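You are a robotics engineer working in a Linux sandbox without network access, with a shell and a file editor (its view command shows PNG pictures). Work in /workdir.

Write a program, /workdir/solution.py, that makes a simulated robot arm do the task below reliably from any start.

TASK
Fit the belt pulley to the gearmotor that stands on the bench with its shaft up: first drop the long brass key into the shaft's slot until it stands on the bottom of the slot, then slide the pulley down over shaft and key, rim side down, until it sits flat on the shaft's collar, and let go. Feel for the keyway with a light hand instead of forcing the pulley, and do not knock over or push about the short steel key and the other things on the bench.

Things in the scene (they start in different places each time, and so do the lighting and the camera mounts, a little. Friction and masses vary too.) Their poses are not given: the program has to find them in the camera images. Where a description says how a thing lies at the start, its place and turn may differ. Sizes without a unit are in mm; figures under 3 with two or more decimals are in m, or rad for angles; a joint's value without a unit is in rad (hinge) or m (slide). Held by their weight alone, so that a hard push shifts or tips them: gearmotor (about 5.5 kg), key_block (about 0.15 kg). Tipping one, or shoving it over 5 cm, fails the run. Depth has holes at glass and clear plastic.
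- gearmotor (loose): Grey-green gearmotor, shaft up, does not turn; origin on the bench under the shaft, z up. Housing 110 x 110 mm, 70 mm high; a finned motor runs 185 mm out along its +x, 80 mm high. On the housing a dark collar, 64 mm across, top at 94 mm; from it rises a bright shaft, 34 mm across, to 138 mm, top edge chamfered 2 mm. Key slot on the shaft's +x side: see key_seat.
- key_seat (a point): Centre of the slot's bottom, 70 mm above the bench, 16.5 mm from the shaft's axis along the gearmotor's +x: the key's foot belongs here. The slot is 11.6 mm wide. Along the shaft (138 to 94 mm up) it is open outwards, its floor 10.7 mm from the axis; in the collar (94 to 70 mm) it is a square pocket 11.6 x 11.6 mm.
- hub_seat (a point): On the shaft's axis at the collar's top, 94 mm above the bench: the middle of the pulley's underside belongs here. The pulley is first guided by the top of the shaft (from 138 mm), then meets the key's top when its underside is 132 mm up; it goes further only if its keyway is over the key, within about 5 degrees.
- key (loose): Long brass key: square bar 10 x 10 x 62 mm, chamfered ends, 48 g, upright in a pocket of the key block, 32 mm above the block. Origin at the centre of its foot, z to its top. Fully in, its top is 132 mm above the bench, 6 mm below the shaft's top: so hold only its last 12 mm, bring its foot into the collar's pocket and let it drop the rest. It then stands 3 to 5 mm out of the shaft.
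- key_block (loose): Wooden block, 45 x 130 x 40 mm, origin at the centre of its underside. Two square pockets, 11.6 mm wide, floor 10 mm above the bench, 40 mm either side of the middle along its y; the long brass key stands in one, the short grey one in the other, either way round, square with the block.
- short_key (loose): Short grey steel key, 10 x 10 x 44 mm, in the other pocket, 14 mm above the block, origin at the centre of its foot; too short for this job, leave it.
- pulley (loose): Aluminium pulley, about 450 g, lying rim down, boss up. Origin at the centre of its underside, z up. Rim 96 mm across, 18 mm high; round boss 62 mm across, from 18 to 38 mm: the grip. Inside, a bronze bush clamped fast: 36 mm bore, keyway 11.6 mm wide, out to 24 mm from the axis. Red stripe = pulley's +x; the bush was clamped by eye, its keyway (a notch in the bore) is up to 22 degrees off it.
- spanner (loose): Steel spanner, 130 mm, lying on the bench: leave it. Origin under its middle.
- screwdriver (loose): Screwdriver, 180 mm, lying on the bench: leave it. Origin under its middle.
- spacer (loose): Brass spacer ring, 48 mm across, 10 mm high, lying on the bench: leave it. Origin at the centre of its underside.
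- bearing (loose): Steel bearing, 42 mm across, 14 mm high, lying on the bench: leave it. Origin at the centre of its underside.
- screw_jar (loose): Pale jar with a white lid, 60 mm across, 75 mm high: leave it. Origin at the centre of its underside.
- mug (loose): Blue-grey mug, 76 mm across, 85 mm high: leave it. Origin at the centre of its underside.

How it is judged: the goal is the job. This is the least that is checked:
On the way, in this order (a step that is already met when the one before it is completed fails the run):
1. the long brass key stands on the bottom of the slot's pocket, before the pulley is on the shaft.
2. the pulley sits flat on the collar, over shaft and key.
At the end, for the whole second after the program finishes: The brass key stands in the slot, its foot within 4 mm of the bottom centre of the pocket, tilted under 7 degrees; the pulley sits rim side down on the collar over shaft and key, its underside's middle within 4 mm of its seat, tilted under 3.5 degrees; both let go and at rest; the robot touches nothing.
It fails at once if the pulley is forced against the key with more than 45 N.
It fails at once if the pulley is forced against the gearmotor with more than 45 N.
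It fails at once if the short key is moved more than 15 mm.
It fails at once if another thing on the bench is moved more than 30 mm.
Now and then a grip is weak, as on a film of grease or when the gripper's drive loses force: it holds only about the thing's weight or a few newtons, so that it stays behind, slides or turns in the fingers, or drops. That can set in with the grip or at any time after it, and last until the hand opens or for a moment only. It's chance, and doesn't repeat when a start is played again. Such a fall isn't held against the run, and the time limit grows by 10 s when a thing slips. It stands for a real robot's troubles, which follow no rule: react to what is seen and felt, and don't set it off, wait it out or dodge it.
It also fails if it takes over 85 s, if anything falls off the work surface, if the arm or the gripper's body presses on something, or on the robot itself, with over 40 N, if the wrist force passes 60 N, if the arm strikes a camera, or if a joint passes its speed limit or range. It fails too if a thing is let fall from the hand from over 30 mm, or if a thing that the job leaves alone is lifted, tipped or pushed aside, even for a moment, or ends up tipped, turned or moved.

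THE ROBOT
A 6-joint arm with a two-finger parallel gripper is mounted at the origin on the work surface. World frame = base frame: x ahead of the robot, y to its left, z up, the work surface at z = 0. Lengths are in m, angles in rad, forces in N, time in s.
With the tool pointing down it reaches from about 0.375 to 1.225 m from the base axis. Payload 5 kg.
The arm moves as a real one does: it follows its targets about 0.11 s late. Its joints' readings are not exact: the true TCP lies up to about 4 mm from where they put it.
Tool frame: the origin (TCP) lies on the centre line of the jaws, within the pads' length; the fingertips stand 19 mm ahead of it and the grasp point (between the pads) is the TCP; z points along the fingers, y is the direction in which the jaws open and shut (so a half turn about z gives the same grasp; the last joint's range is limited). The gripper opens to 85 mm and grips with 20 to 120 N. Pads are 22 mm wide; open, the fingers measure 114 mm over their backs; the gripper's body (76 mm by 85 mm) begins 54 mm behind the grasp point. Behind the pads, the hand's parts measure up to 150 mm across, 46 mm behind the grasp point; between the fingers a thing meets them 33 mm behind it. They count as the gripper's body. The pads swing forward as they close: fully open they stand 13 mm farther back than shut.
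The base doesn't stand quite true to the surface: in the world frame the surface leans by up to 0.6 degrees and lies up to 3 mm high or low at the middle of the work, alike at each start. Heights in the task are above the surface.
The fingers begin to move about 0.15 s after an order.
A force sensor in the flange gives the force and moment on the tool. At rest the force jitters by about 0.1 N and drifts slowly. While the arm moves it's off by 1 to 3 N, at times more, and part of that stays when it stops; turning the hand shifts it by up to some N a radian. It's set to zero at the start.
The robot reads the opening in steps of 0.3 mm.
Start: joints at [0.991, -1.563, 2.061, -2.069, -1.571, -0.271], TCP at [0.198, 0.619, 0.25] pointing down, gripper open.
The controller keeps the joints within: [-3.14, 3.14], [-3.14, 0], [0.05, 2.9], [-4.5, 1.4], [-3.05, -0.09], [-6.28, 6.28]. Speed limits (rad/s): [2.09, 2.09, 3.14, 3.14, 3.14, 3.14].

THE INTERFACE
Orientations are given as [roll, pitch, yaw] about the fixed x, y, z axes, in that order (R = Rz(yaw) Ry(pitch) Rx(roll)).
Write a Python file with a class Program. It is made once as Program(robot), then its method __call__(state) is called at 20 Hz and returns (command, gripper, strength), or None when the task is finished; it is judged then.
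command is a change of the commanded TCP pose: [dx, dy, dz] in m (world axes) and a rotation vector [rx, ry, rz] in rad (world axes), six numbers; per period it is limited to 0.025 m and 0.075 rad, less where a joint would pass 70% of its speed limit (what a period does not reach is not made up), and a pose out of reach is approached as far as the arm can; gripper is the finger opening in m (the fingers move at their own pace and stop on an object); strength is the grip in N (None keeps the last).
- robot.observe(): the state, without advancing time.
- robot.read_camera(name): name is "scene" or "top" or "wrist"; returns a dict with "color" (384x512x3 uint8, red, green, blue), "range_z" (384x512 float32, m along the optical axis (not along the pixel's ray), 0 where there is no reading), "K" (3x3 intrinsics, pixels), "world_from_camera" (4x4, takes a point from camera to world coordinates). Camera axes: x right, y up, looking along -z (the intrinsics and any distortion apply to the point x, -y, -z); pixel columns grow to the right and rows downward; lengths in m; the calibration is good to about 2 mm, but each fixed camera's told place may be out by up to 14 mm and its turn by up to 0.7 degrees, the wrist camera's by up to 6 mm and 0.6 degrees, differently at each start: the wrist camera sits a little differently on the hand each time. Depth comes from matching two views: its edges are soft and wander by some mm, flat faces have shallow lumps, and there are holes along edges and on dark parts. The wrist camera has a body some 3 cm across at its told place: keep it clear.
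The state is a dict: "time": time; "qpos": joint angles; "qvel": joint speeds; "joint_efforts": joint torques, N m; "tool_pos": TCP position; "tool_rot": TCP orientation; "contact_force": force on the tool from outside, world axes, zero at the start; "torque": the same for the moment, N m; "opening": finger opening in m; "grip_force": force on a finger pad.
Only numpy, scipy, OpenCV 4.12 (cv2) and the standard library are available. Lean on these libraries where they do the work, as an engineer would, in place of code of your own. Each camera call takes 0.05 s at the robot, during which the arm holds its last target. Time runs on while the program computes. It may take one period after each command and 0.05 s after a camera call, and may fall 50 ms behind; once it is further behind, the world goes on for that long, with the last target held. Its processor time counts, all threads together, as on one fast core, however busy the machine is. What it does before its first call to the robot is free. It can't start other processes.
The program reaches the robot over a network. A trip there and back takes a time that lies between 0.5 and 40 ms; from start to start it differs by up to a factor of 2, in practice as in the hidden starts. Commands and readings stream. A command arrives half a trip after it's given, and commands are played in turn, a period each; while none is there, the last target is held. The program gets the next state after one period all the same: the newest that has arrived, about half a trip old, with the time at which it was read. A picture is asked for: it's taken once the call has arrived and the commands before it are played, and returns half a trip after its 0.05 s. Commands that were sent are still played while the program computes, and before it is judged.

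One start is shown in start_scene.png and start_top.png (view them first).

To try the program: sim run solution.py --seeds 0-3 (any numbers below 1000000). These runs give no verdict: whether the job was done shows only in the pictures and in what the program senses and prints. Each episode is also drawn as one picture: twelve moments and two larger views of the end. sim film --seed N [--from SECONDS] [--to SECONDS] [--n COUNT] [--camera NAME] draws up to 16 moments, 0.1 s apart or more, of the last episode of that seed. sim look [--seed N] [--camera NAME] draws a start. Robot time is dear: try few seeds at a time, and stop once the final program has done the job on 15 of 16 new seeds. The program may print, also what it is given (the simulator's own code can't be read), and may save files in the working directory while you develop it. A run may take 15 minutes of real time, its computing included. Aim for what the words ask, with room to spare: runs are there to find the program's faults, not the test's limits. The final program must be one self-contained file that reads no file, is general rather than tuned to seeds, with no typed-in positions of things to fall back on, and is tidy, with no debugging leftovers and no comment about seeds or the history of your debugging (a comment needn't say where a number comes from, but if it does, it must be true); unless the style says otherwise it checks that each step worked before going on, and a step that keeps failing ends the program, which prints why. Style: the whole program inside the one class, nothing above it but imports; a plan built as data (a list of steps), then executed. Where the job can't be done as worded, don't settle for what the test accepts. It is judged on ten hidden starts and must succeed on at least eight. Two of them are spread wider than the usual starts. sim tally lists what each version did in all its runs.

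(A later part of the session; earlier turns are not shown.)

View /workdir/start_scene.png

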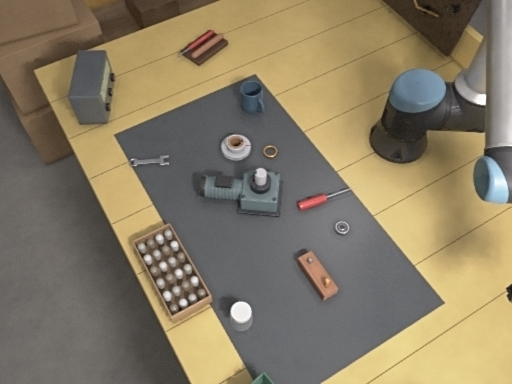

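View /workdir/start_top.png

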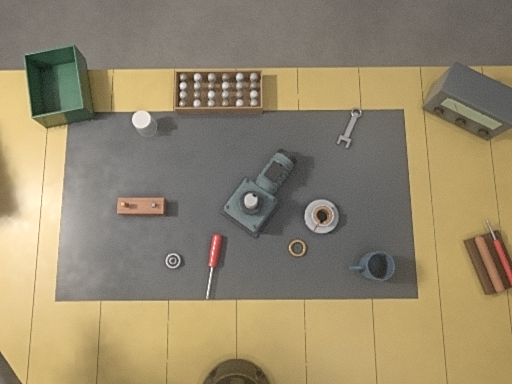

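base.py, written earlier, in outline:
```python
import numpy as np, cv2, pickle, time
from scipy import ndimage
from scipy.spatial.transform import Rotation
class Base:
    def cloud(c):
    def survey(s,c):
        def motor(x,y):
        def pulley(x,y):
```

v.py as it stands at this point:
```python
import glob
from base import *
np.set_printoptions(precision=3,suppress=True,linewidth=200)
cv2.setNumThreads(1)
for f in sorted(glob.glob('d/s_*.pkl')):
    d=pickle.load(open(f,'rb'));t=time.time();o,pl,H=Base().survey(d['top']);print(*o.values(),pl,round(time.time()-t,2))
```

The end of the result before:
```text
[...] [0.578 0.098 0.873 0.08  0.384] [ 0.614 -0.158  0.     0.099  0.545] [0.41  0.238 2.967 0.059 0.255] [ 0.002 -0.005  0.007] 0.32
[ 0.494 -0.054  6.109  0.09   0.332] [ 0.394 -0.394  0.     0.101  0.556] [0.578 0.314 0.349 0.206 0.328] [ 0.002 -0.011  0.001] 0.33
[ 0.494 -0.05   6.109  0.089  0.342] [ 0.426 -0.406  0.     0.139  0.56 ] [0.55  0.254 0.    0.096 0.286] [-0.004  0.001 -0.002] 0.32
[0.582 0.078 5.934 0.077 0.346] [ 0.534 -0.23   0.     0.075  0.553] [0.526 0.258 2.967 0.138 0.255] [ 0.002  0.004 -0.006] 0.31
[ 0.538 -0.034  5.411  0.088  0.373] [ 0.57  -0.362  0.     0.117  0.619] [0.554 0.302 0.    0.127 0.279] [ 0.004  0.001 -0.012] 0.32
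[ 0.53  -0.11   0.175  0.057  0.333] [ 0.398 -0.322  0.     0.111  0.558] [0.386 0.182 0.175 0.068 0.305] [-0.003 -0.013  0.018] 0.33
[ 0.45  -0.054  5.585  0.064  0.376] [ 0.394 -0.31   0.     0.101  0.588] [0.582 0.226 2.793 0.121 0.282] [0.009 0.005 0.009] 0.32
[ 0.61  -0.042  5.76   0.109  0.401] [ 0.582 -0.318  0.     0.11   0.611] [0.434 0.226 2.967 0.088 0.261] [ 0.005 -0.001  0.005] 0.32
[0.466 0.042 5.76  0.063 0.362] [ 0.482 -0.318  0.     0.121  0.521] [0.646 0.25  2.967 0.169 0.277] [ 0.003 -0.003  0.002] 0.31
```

```bash
cd /workdir; cp base.py p1.py; cat >> p1.py <<'E'
class Program(Base):
    def __init__(s,robot):
        s.r=robot;s.g=s.run();s.log=[];s.tr=[]
    def __call__(s,st):
        s.st=st
        if hasattr(s,'p'): s.tr.append((st,s.p.copy()))
        return next(s.g,None)
    def move(s,p,yaw):
        p0,y0=s.p.copy(),s.yaw;p=np.array(p)
        n=int(max(np.linalg.norm(p-p0)/.25,abs(yaw-y0)/.9,.5)*20)+1
        for i in range(1,n+1):
            a=.5-.5*np.cos(np.pi*i/n);q=p0+a*(p-p0);y=y0+a*(yaw-y0)
            c=np.r_[q-s.p,0,0,y-s.yaw];s.p=q;s.yaw=y
            yield c,s.o,None
        for i in range(10): yield np.zeros(6),s.o,None
    def snap(s,n):
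        c=s.r.read_camera('wrist');s.log.append((n,c,s.r.observe()))
        print(n,round(s.st['time'],2),np.round((s.st['tool_pos']-s.p)*1e3,2),np.round(s.st['tool_rot'],4),round(s.yaw,4),np.round(s.st['contact_force'],2))
    def run(s):
        s.p=s.st['tool_pos'].copy();s.yaw=s.st['tool_rot'][2];s.o=.085
        o,pl,H=s.survey(s.r.read_camera('top'))
        for n,z in (('block',.11),('motor',.18),('pulley',.08)):
            x,y,a=o[n][:3];a=(a+np.pi/2)%np.pi-np.pi/2
            yield from s.move([x,y,.24],a); s.snap(n)
            for da in (0,1.57,-1.57):
                yield from s.move([x,y,z],a+da); s.snap(n)
            yield from s.move([x,y,.24],a)
        for s.o in (.062,.03,.01,0):
            yield from s.move(s.p,s.yaw); s.snap('f')
        pickle.dump((o,s.log,s.tr),open('d/w_%d.pkl'%int(o['motor'][0]*1e3),'wb'))
E
sim run p1.py --seeds 0-2; cat > v.py <<'E'
import glob,sys
from base import *
o,log,tr=pickle.load(open(sys.argv[1],'rb'))
ims=[c['color'][...,::-1] for n,c,s in log]
cv2.imwrite('a.png',np.vstack([np.hstack(ims[i:i+4]) for i in range(0,16,4)]))
E
ls d/w*; python3 v.py d/w_62*.pkl
```

View /workdir/a.png

```text
seed 0: ran (41.84 s, 0.28 s of it while the program computed)
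  peaks (forces smoothed over 0.04 s; joint_speed as a share of its limit): {'wrist_N': 2.41, 'joint_speed': 0.5}
  printed:
    block 2.83 [-0.    0.01 -0.01] [ 3.1416e+00 -1.0000e-04 -0.0000e+00] 0.0 [ 8.51 -8.75 -0.08]
    block 3.95 [-0.01  0.   -0.01] [ 3.1415e+00 -1.0000e-04 -0.0000e+00] 0.0 [ 8.47 -9.09  0.02]
    block 6.26 [0.   0.   0.01] [ 3.1416e+00 -1.0000e-04  1.5700e+00] 1.57 [-3.31  0.39  0.1 ]
    block 10.32 [ 0. -0. -0.] [ 3.1416e+00 -1.0000e-04 -1.5700e+00] -1.57 [ -1.02 -20.87   0.9 ]
    motor 14.44 [ 0.  0. -0.] [ 3.1416e+00 -1.0000e-04 -8.7270e-01] -0.8727 [ 5.610e+00 -1.703e+01  1.000e-02]
    motor 15.56 [0.   0.01 0.  ] [ 3.1416e+00 -1.0000e-04 -8.7270e-01] -0.8727 [  5.48 -18.05   0.62]
    motor 17.88 [0.   0.01 0.01] [ 3.1415e+00 -1.0000e-04  6.9730e-01] 0.6973 [ 4.89 -3.02 -0.25]
    motor 21.93 [-0.    0.01  0.  ] [ 3.1416e+00 -1.0000e-04 -2.4427e+00] -2.4427 [ -9.16 -17.85   0.25]
    pulley 26.15 [-0.    0.01 -0.  ] [ 3.1416e+00 -1.0000e-04 -0.0000e+00] 0.0 [ 8.44 -8.8   0.07]
    pulley 27.37 [-0.    0.01 -0.  ] [ 3.1416e+00 -1.0000e-04 -0.0000e+00] 0.0 [ 8.91 -8.9  -0.04]
    pulley 29.68 [0.   0.01 0.  ] [ 3.1416e+00 -1.0000e-04  1.5700e+00] 1.57 [-3.32  0.3  -0.  ]
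    pulley 33.75 [ 0.    0.01 -0.  ] [ 3.1415e+00 -1.0000e-04 -1.5700e+00] -1.57 [ -0.4  -20.97   0.51]
    f 37.12 [-0.    0.01  0.  ] [ 3.1416e+00 -1.0000e-04 -0.0000e+00] 0.0 [ 8.38 -8.87 -0.66]
    f 38.23 [-0.01  0.01 -0.  ] [ 3.1416e+00 -1.0000e-04 -0.0000e+00] 0.0 [ 8.2  -9.21 -0.33]
    f 39.35 [ 0.    0.01 -0.  ] [ 3.1416e+00 -1.0000e-04  0.0000e+00] 0.0 [ 8.28 -9.21 -0.38]
    f 40.47 [-0.    0.01  0.  ] [ 3.1416e+00 -1.0000e-04 -0.0000e+00] 0.0 [ 8.52 -8.7  -0.41]
seed 1: ran (42.03 s, 0.28 s of it while the program computed)
  peaks (forces smoothed over 0.04 s; joint_speed as a share of its limit): {'wrist_N': 2.41, 'joint_speed': 0.61}
  printed:
    block 2.43 [-0. -0. -0.] [ 3.1416e+00 -1.0000e-04 -1.7450e-01] -0.1745 [-9.89  1.09 -0.4 ]
    block 3.55 [-0.   -0.01 -0.01] [ 3.1415e+00 -1.0000e-04 -1.7450e-01] -0.1745 [-9.07  1.06  0.58]
    block 5.87 [ 0.  0. -0.] [ 3.1416e+00 -1.0000e-04  1.3955e+00] 1.3955 [1.12 0.89 0.71]
    block 9.94 [0.01 0.   0.01] [ 3.1416e+00 -1.0000e-04 -1.7445e+00] -1.7445 [-9.36 11.07  0.5 ]
    motor 13.96 [-0. -0.  0.] [ 3.1416e+00 -1.0000e-04  8.7260e-01] 0.8727 [-2.81 -0.54 -0.27]
    motor 15.07 [-0.   -0.01  0.  ] [ 3.1416e+00 -1.0000e-04  8.7260e-01] 0.8727 [-2.25 -0.65  0.49]
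    motor 17.39 [ 0. -0. -0.] [ 3.1416e+00 -1.0000e-04  2.4427e+00] 2.4427 [2.73 7.54 0.6 ]
    motor 21.46 [-0.  0.  0.] [ 3.1416e+00 -1.0000e-04 -6.9730e-01] -0.6973 [-11.22   4.06   0.52]
    pulley 26.32 [ 0. -0.  0.] [ 3.1416e+00 -1.0000e-04  0.0000e+00] 0.0 [-7.59  0.44  0.11]
    pulley 27.55 [-0. -0. -0.] [ 3.1416e+00 -1.0000e-04 -0.0000e+00] 0.0 [-8.33  0.06  0.32]
    pulley 29.87 [ 0. -0.  0.] [ 3.1416e+00 -1.0000e-04  1.5700e+00] 1.57 [1.62 1.86 0.83]
    pulley 33.93 [ 0.01 -0.01  0.01] [ 3.1416e+00 -1.0000e-04 -1.5700e+00] -1.57 [-10.28   9.96   0.64]
    f 37.3 [0.01 0.   0.  ] [ 3.1416e+00 -1.0000e-04  0.0000e+00] 0.0 [-8.64 -0.11 -0.13]
    f 38.42 [-0.01 -0.   -0.  ] [ 3.1416e+00 -1.0000e-04 -0.0000e+00] 0.0 [-8.32 -0.02 -0.11]
    f 39.53 [-0. -0. -0.] [ 3.1416e+00 -1.0000e-04 -0.0000e+00] 0.0 [-8.25 -0.2  -0.13]
    f 40.66 [ 0.  0. -0.] [ 3.1416e+00 -1.0000e-04  0.0000e+00] 0.0 [-8.3  -0.29 -0.37]
seed 2: ran (41.86 s, 0.33 s of it while the program computed)
  peaks (forces smoothed over 0.04 s; joint_speed as a share of its limit): {'wrist_N': 2.4, 'joint_speed': 0.45}
  printed:
    block 3.04 [0.01 0.   0.01] [ 3.1416e+00 -1.0000e-04  0.0000e+00] 0.0 [-2.85 -1.04  0.49]
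    block 4.17 [ 0.  0. -0.] [ 3.1416e+00 -1.0000e-04  0.0000e+00] 0.0 [-2.6  -1.63  0.6 ]
    block 6.5 [0.   0.01 0.  ] [ 3.1416e+00 -1.0000e-04  1.5700e+00] 1.57 [ 0.22  0.38 -0.05]
    block 10.57 [ 0.  0. -0.] [ 3.1415e+00 -1.0000e-04 -1.5700e+00] -1.57 [-4.42  1.27  0.09]
    motor 14.56 [ 0.01 -0.01  0.01] [ 3.1416e+00 -1.0000e-04 -3.4910e-01] -0.3491 [-2.96 -0.95 -0.27]
    motor 15.69 [-0.    0.   -0.01] [ 3.1416e+00 -1.0000e-04 -3.4910e-01] -0.3491 [-3.32 -0.91  0.64]
    motor 18.02 [ 0.    0.01 -0.  ] [ 3.1416e+00 -1.0000e-04  1.2209e+00] 1.2209 [-0.21 -0.39  0.61]
    motor 22.09 [ 0.  0. -0.] [ 3.1415e+00 -1.0000e-04 -1.9191e+00] -1.9191 [-4.3   1.71  0.39]
    pulley 26.02 [ 0. -0.  0.] [ 3.1416e+00 -1.0000e-04 -0.0000e+00] 0.0 [-2.63 -1.19 -0.13]
    pulley 27.26 [ 0.    0.01 -0.  ] [ 3.1416e+00 -1.0000e-04  0.0000e+00] 0.0 [-3.06 -1.17  0.65]
    pulley 29.58 [0.01 0.   0.01] [ 3.1415e+00 -1.0000e-04  1.5700e+00] 1.57 [-0.21  0.67  0.58]
    pulley 33.66 [0.01 0.01 0.01] [ 3.1416e+00 -1.0000e-04 -1.5700e+00] -1.57 [-4.7   1.37  0.46]
    f 37.03 [ 0.01 -0.    0.01] [ 3.1416e+00 -1.0000e-04 -0.0000e+00] 0.0 [-2.38 -1.53 -0.26]
    f 38.17 [0.01 0.   0.  ] [ 3.1416e+00 -1.0000e-04 -0.0000e+00] 0.0 [-2.66 -1.61 -0.7 ]
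    f 39.29 [0.   0.01 0.  ] [ 3.1416e+00 -1.0000e-04  0.0000e+00] 0.0 [-2.24 -1.61 -0.42]
    f 40.42 [ 0.01  0.01 -0.  ] [ 3.1416e+00 -1.0000e-04 -0.0000e+00] 0.0 [-2.3  -1.03 -0.22]
seed 0 drawn, picture: /workdir/pics/film_27_0.png
seed 1 drawn, picture: /workdir/pics/film_27_1.png
seed 2 drawn, picture: /workdir/pics/film_27_2.png
3 run
d/w_526.pkl
d/w_558.pkl
d/w_626.pkl
```

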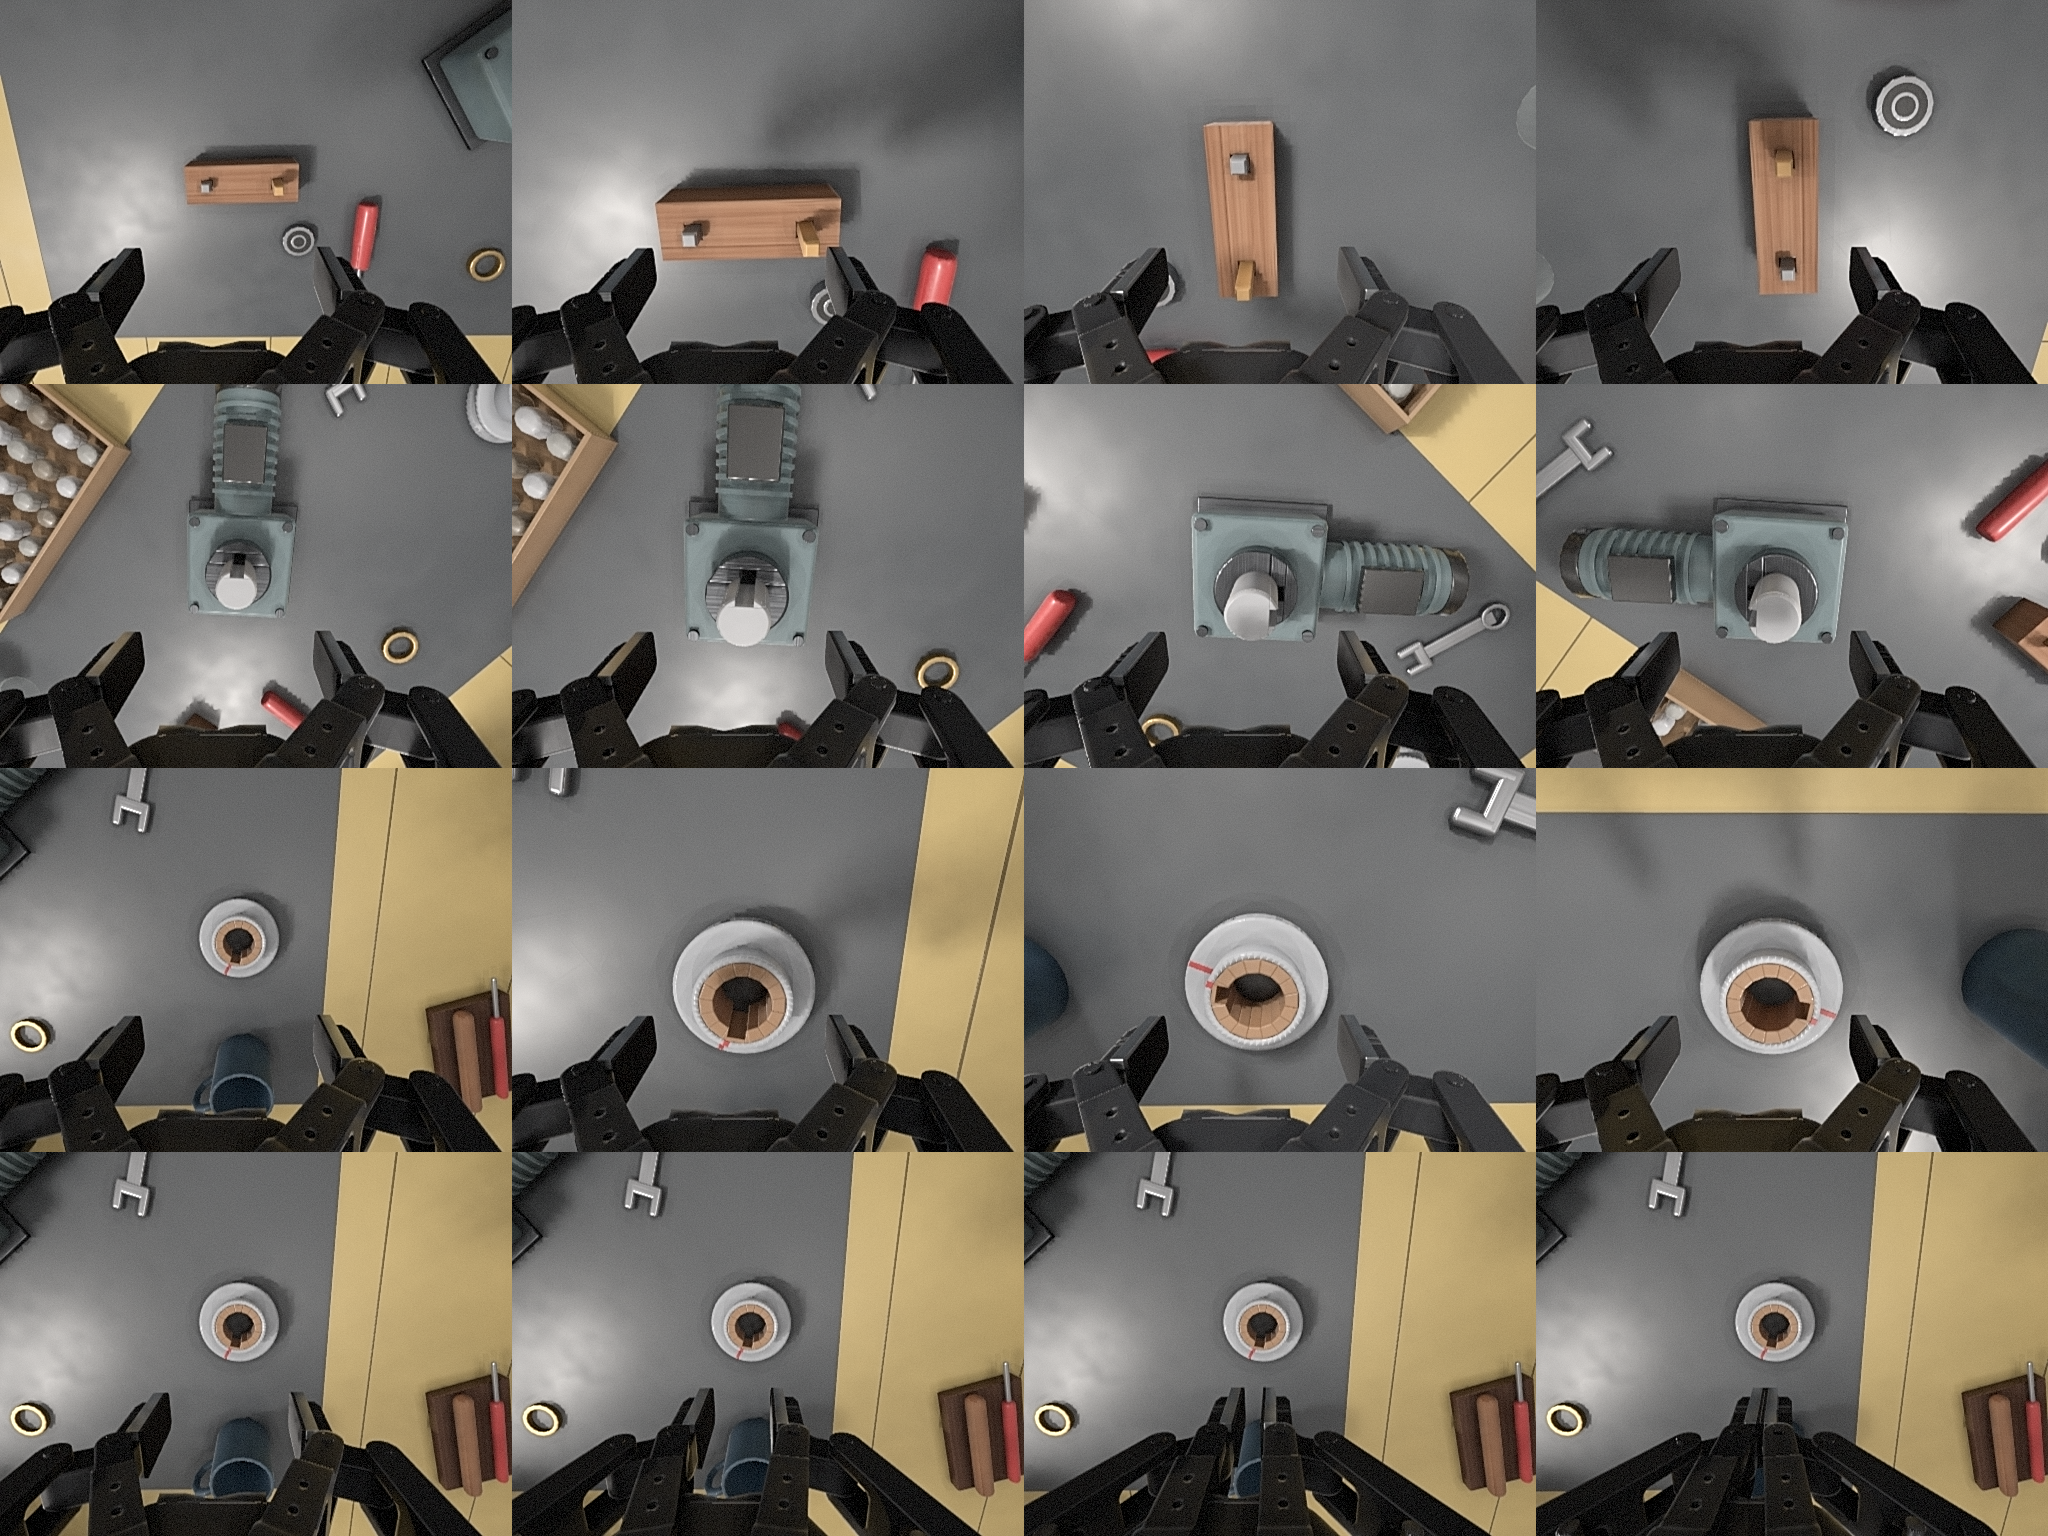

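```bash
cd /workdir; cat > v.py <<'E'
import glob,sys
from base import *
np.set_printoptions(precision=4,suppress=True,linewidth=200)
rows=[];rows2=[]
for f in sorted(glob.glob('d/w_*')):
    o,log,tr=pickle.load(open(f,'rb'));r=[];r2=[]
    for i,(u,v) in ((1,(270,225)),(3,(245,190)),(5,(240,205)),(9,(235,220))):
        c=log[i][1]
        r.append(cv2.resize(c['color'][v-80:v+80,u-80:u+80,::-1],None,fx=3,fy=3,interpolation=cv2.INTER_CUBIC))
        P=Base.cloud(c);h=cv2.applyColorMap(np.clip((P[...,2]+.01)/(.16 if i==5 else .09)*255,0,255).astype('u1'),cv2.COLORMAP_TURBO);h[c['range_z']==0]=0
        r2.append(cv2.resize(h[v-80:v+80,u-80:u+80],None,fx=3,fy=3,interpolation=0))
    rows.append(np.hstack(r));rows2.append(np.hstack(r2))
    for n,c,s in log[:13]:
        q=Base.cloud(c)[c['range_z']>0][::7];A=np.c_[q[:,:2]-s['tool_pos'][:2],np.ones(len(q))];pl=np.zeros(3)
        for tol in (.015,.007,.004,.003):
            m=abs(q[:,2]-A@pl)<tol; pl=np.linalg.lstsq(A[m],q[m,2],rcond=None)[0]
        print(n,s['tool_pos'],round(s['tool_rot'][2],2),pl,np.std((q[:,2]-A@pl)[m]).round(5))
cv2.imwrite('a.png',np.vstack(rows));cv2.imwrite('b.png',np.vstack(rows2))
E
python3 v.py
```

View /workdir/a.png

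View /workdir/b.png

```text
block [0.614 0.278 0.24 ] -0.0 [-0.0057 -0.0057  0.0016] 0.00084
block [0.614 0.278 0.11 ] 0.0 [-0.0062 -0.0049  0.0017] 0.00069
block [0.614 0.278 0.11 ] 1.57 [-0.0027 -0.0007  0.0017] 0.00072
block [0.614 0.278 0.11 ] -1.57 [-0.0099 -0.0008  0.0017] 0.00069
motor [0.526 0.014 0.24 ] -0.35 [-0.0051 -0.0016  0.0023] 0.00082
motor [0.526 0.014 0.18 ] -0.35 [-0.0053 -0.0016  0.0024] 0.00076
motor [0.526 0.014 0.18 ] 1.22 [-0.0003  0.0011  0.0024] 0.00076
motor [0.526 0.014 0.18 ] -1.92 [-0.0078  0.0036  0.0024] 0.00075
pulley [ 0.586 -0.246  0.24 ] -0.0 [-0.0016  0.0009  0.0033] 0.00084
pulley [ 0.586 -0.246  0.08 ] -0.0 [-0.0021 -0.0003  0.0034] 0.00068
pulley [ 0.586 -0.246  0.08 ] 1.57 [0.0018 0.0035 0.0034] 0.00068
pulley [ 0.586 -0.246  0.08 ] -1.57 [-0.006   0.0039  0.0033] 0.00068
f [ 0.586 -0.246  0.24 ] 0.0 [-0.0015  0.0009  0.0032] 0.00085
block [0.406 0.374 0.24 ] -0.17 [-0.007  -0.0005  0.0036] 0.00085
block [0.406 0.374 0.11 ] -0.17 [-0.0075 -0.0002  0.0034] 0.00074
block [0.406 0.374 0.11 ] 1.4 [-0.0093 -0.0055  0.0034] 0.00073
block [0.406 0.374 0.11 ] -1.74 [-0.001  -0.0015  0.0034] 0.00073
motor [0.558 0.17  0.24 ] 0.87 [-0.009   0.0005  0.0047] 0.00085
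motor [0.558 0.17  0.18 ] 0.87 [-0.0097  0.0002  0.0046] 0.00076
motor [0.558 0.17  0.18 ] 2.44 [-0.006  -0.004   0.0045] 0.00076
motor [0.558 0.17  0.18 ] -0.7 [-0.0051  0.0043  0.0045] 0.00076
pulley [ 0.426 -0.318  0.24 ] 0.0 [-0.0018  0.0089  0.0058] 0.00084
pulley [ 0.426 -0.318  0.08 ] 0.0 [-0.0017  0.0084  0.0056] 0.00069
pulley [ 0.426 -0.318  0.08 ] 1.57 [-0.0033  0.0015  0.0057] 0.00067
pulley [ 0.426 -0.318  0.08 ] -1.57 [0.0045 0.0063 0.0056] 0.00071
f [ 0.426 -0.318  0.24 ] -0.0 [-0.0018  0.0089  0.0059] 0.00083
block [0.51  0.234 0.24 ] -0.0 [-0.0075  0.0083  0.0064] 0.00081
block [0.51  0.234 0.11 ] 0.0 [-0.0083  0.0087  0.0058] 0.00069
block [0.51  0.234 0.11 ] 1.57 [-0.0153 -0.0027  0.0058] 0.00068
block [0.51  0.234 0.11 ] -1.57 [0.0033 0.0016 0.0057] 0.00068
motor [ 0.626 -0.066  0.24 ] -0.87 [0.0028 0.0099 0.0076] 0.00087
motor [ 0.626 -0.066  0.18 ] -0.87 [0.0022 0.0101 0.0073] 0.00078
motor [ 0.626 -0.066  0.18 ] 0.7 [-0.0125  0.0082  0.0072] 0.00079
motor [ 0.626 -0.066  0.18 ] -2.44 [ 0.0031 -0.0033  0.0072] 0.00077
pulley [ 0.514 -0.394  0.24 ] -0.0 [-0.0022  0.0152  0.0083] 0.00084
pulley [ 0.514 -0.394  0.08 ] -0.0 [-0.002   0.0161  0.0075] 0.00072
pulley [ 0.514 -0.394  0.08 ] 1.57 [-0.0096  0.0024  0.0077] 0.00068
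pulley [ 0.514 -0.394  0.08 ] -1.57 [0.0091 0.0089 0.0076] 0.00073
f [ 0.514 -0.394  0.24 ] -0.0 [-0.0022  0.0152  0.0083] 0.00083
```

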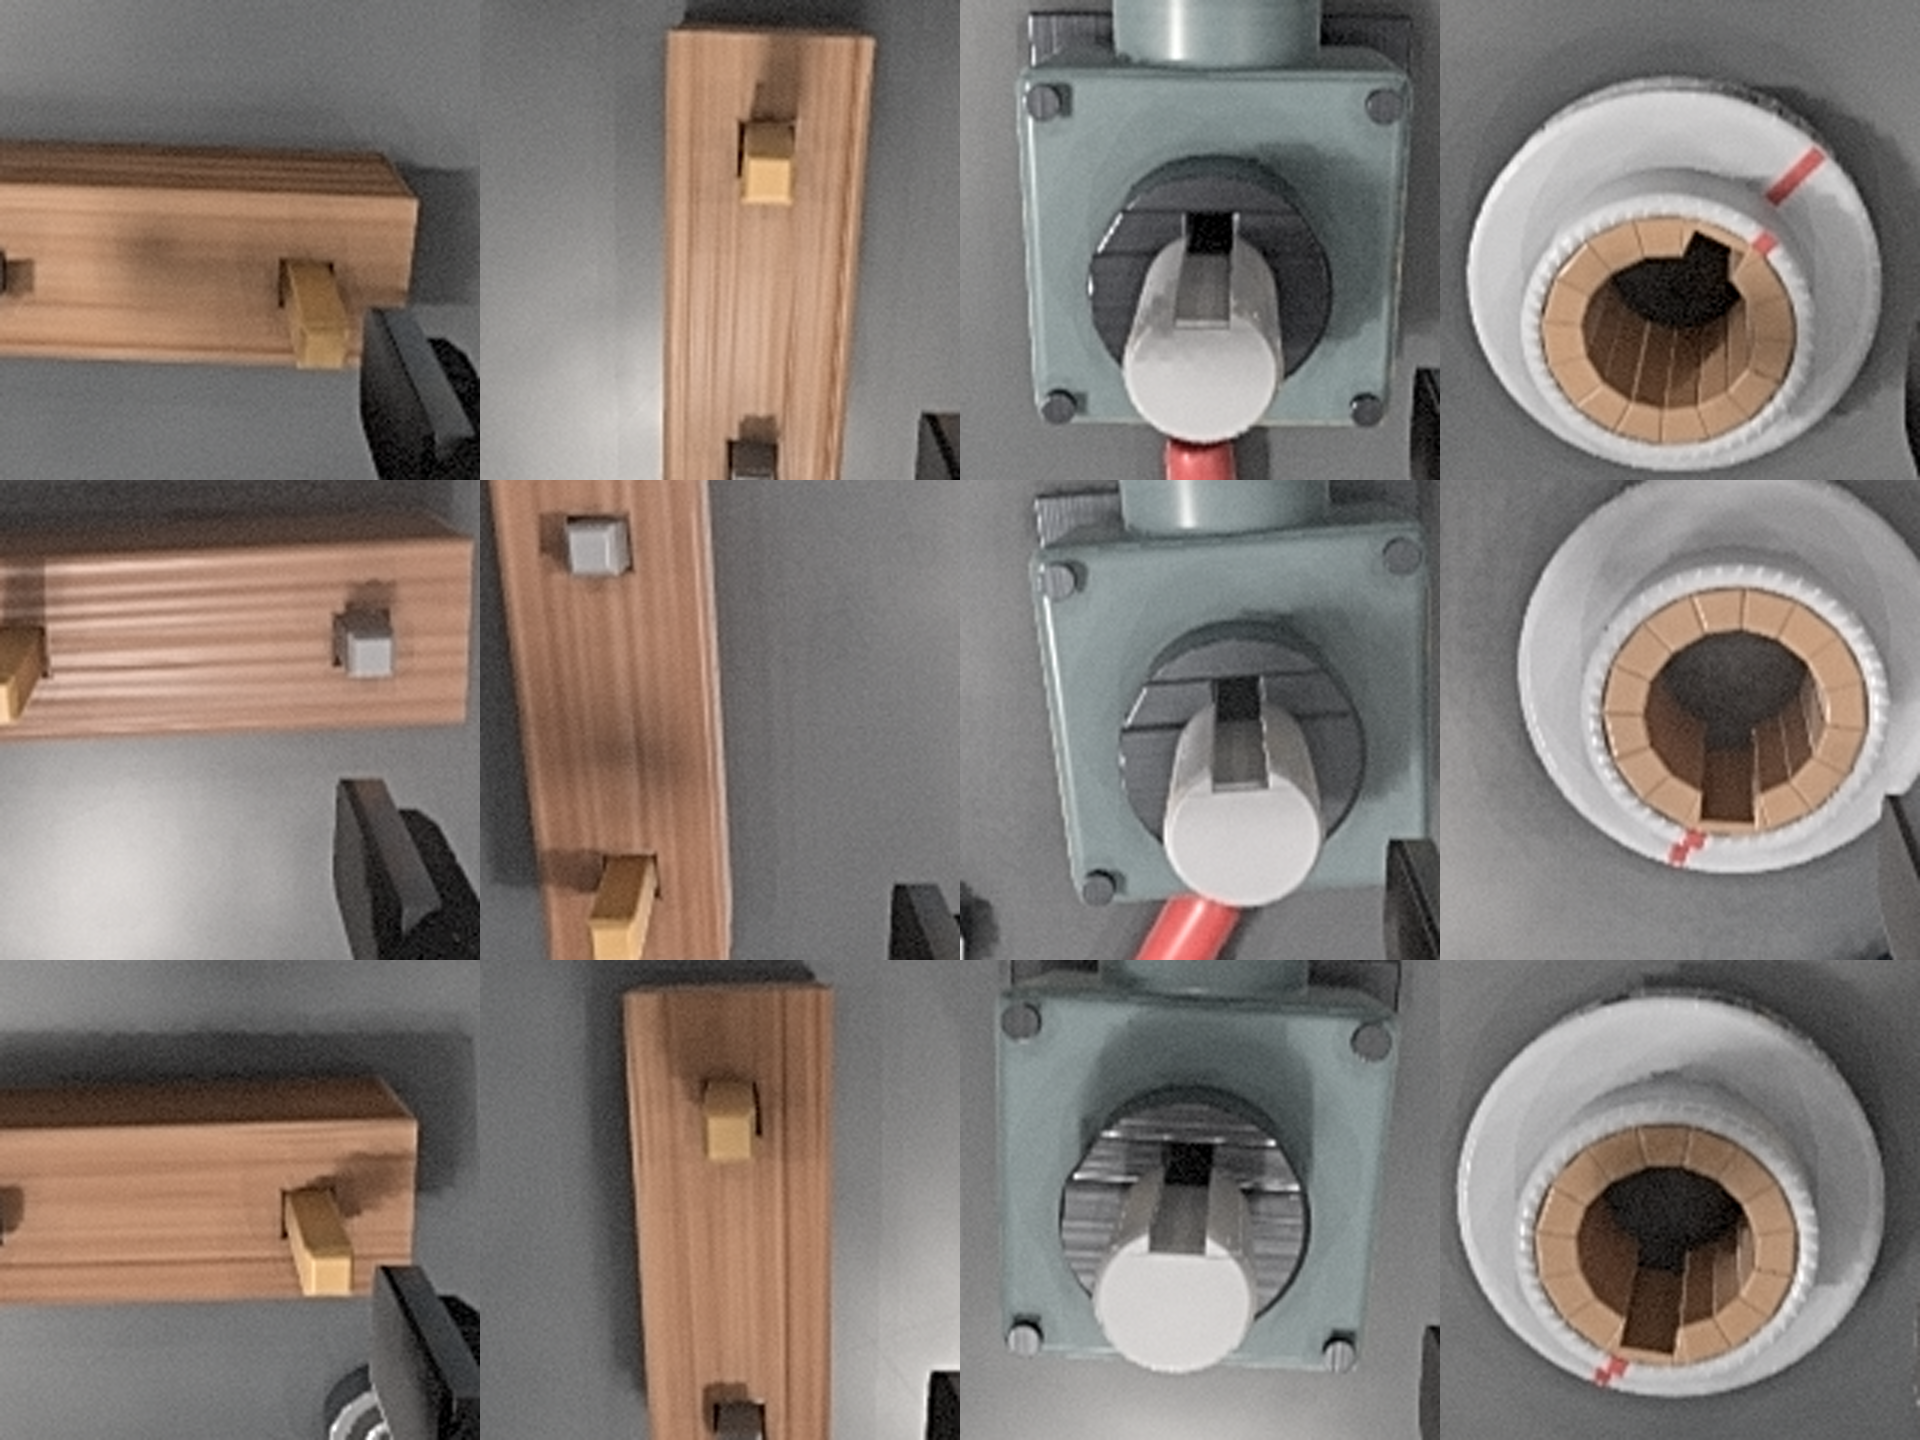

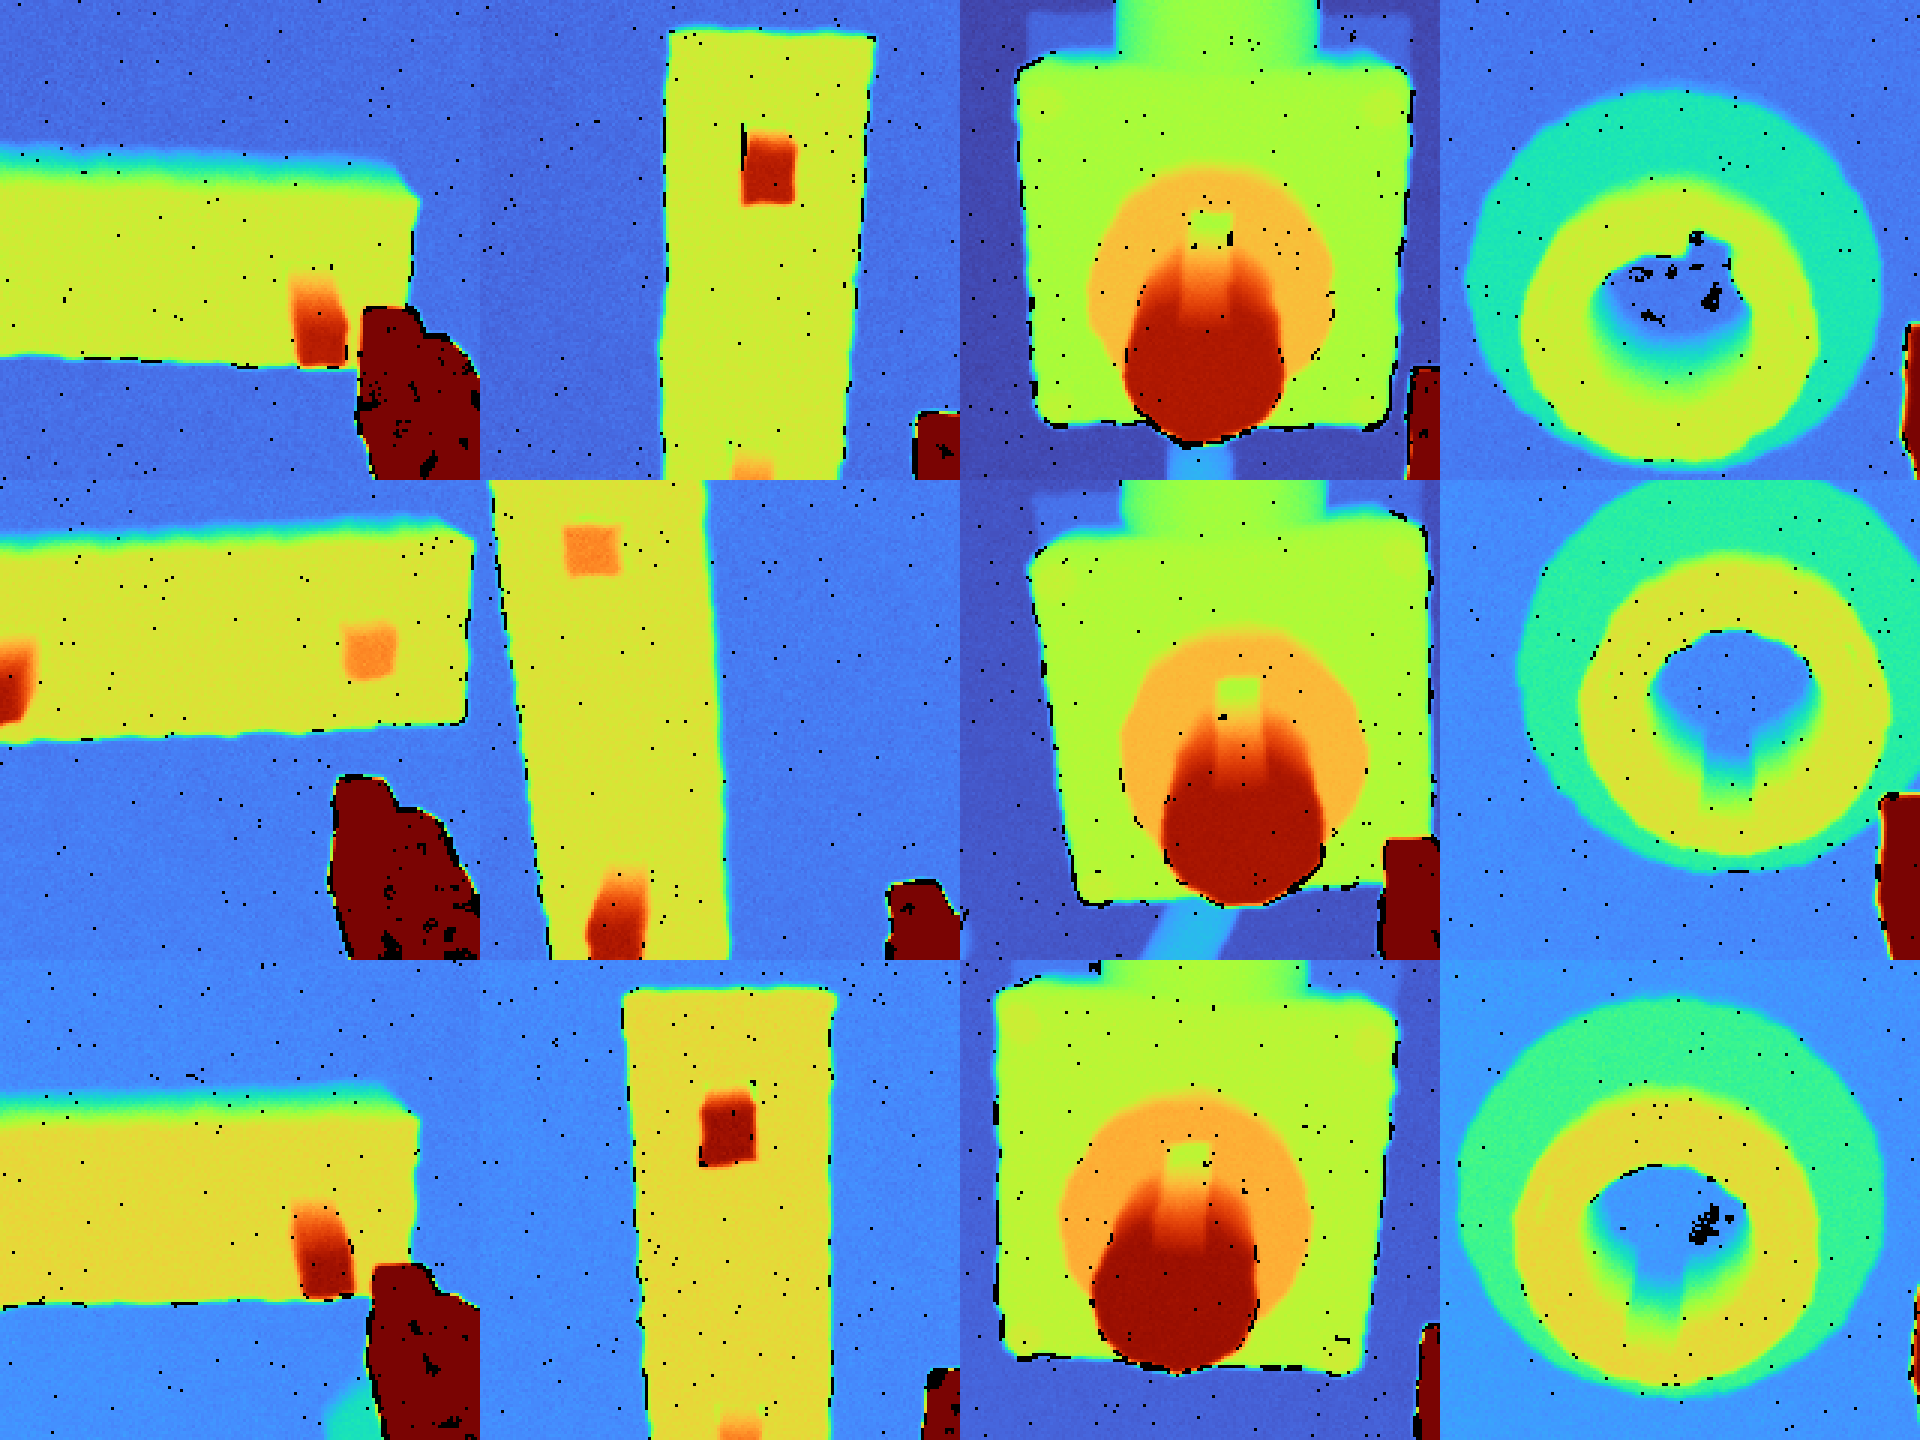

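```bash
cd /workdir; cat > v.py <<'E'
import glob,sys
from base import *
np.set_printoptions(precision=2,suppress=True,linewidth=200)
rows=[]
for f in sorted(glob.glob('d/w_*')):
    o,log,tr=pickle.load(open(f,'rb'));r=[]
    for i in (8,14):
        n,c,s=log[i];R=Rotation.from_euler('xyz',s['tool_rot']).as_matrix()
        P=((Base.cloud(c)-s['tool_pos'])@R)*1e3; ok=(c['range_z']>0)&(P[...,2]<40)
        ok=cv2.erode(ok.astype('u1'),np.ones((3,3)))>0
        q=P[ok];im=np.zeros((480,480,3),'u1')
        for k in range(-60,61,10): im[int(k*4+300)%480]=60 if k else 120; im[:,int(k*4+240)%480]=60 if k else 120
        im[np.clip(q[:,2]*4+300,0,479).astype(int),np.clip(q[:,0]*4+240,0,479).astype(int)]=255
        if i==8:r.append(im)
        im=np.zeros((480,640,3),'u1')
        for k in range(-60,61,10): im[int(k*4+300)%480]=60 if k else 120; im[:,int(k*4+320)%640]=60 if k else 120
        im[np.clip(q[:,2]*4+300,0,479).astype(int),np.clip(q[:,1]*4+320,0,639).astype(int)]=cv2.applyColorMap(np.clip((q[:,0]+20)*4,0,255).astype('u1'),cv2.COLORMAP_TURBO)[:,0]
        r.append(im)
    rows.append(np.hstack(r))
    T=np.eye(4);T[:3,:3]=R;T[:3,3]=s['tool_pos'];print((np.linalg.inv(T)@c['world_from_camera']).round(4).tolist())
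    a,b=log[12][1]['range_z'][100:220,180:300],log[13][1]['range_z'][100:220,180:300];m=(a>0)&(b>0);print(np.percentile(abs(a-b)[m],[50,90,99,99.9])*1e3)
    print([ (round(s['time'],2),round(s['opening']*1e3,1),round(s['grip_force'],1)) for s,p in tr[-84::3]])
cv2.imwrite('a.png',np.vstack(rows))
E
python3 v.py
```

View /workdir/a.png

```text
[[-0.0001, 0.9584, 0.2855, 0.0731], [1.0, -0.0001, 0.0007, 0.0159], [0.0007, 0.2855, -0.9584, -0.1241], [0.0, 0.0, 0.0, 1.0]]
[0.79 2.07 4.83 8.17]
[(36.03, 84.9, 0.0), (36.18, 82.7, 0.0), (36.33, 62.8, 0.0), (36.48, 62.0, 0.0), (36.63, 62.0, 0.0), (36.78, 62.0, 0.0), (36.93, 62.0, 0.0), (37.17, 62.0, 0.0), (37.32, 59.6, 0.0), (37.47, 37.5, 0.0), (37.62, 29.9, 0.0), (37.77, 29.9, 0.0), (37.92, 29.9, 0.0), (38.07, 29.9, 0.0), (38.29, 29.9, 0.0), (38.44, 27.5, 0.0), (38.59, 10.1, 0.0), (38.74, 10.1, 0.0), (38.89, 10.1, 0.0), (39.04, 10.1, 0.0), (39.19, 10.1, 0.0), (39.42, 10.1, 0.0), (39.57, 7.6, 0.0), (39.72, 0.0, 0.0), (39.87, 0.0, 0.0), (40.02, 0.0, 0.0), (40.17, 0.0, 0.0), (40.32, 0.0, 0.0)]
[[-0.0001, 0.9584, 0.2855, 0.0731], [1.0, -0.0001, 0.0007, 0.0159], [0.0007, 0.2855, -0.9584, -0.1241], [0.0, 0.0, 0.0, 1.0]]
[0.81 2.1  5.09 7.61]
[(36.3, 84.9, 0.0), (36.45, 81.6, 0.0), (36.6, 62.6, 0.0), (36.75, 62.0, 0.0), (36.9, 62.0, 0.0), (37.05, 62.0, 0.0), (37.2, 62.0, 0.0), (37.42, 62.0, 0.0), (37.57, 58.5, 0.0), (37.72, 36.2, 0.0), (37.87, 29.9, 0.0), (38.02, 29.9, 0.0), (38.17, 29.9, 0.0), (38.32, 29.9, 0.0), (38.53, 29.9, 0.0), (38.68, 26.4, 0.0), (38.83, 10.1, 0.0), (38.98, 10.1, 0.0), (39.13, 10.1, 0.0), (39.28, 10.1, 0.0), (39.43, 10.1, 0.0), (39.66, 10.1, 0.0), (39.81, 6.5, 0.0), (39.96, 0.0, 0.0), (40.11, 0.0, 0.0), (40.26, 0.0, 0.0), (40.41, 0.0, 0.0), (40.56, 0.0, 0.0)]
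[[-0.0001, 0.9584, 0.2855, 0.0731], [1.0, -0.0001, 0.0007, 0.0159], [0.0007, 0.2855, -0.9584, -0.1241], [0.0, 0.0, 0.0, 1.0]]
[0.77 2.02 4.63 8.19]
[(36.12, 84.9, 0.0), (36.27, 81.6, 0.0), (36.42, 62.6, 0.0), (36.57, 62.0, 0.0), (36.72, 62.0, 0.0), (36.87, 62.0, 0.0), (37.02, 62.0, 0.0), (37.23, 62.0, 0.0), (37.38, 58.5, 0.0), (37.53, 36.2, 0.0), (37.68, 29.9, 0.0), (37.83, 29.9, 0.0), (37.98, 29.9, 0.0), (38.13, 29.9, 0.0), (38.35, 29.9, 0.0), (38.5, 26.4, 0.0), (38.65, 10.1, 0.0), (38.8, 10.1, 0.0), (38.95, 10.1, 0.0), (39.1, 10.1, 0.0), (39.25, 10.1, 0.0), (39.47, 10.1, 0.0), (39.62, 6.5, 0.0), (39.77, 0.0, 0.0), (39.92, 0.0, 0.0), (40.07, 0.0, 0.0), (40.22, 0.0, 0.0), (40.37, 0.0, 0.0)]
```

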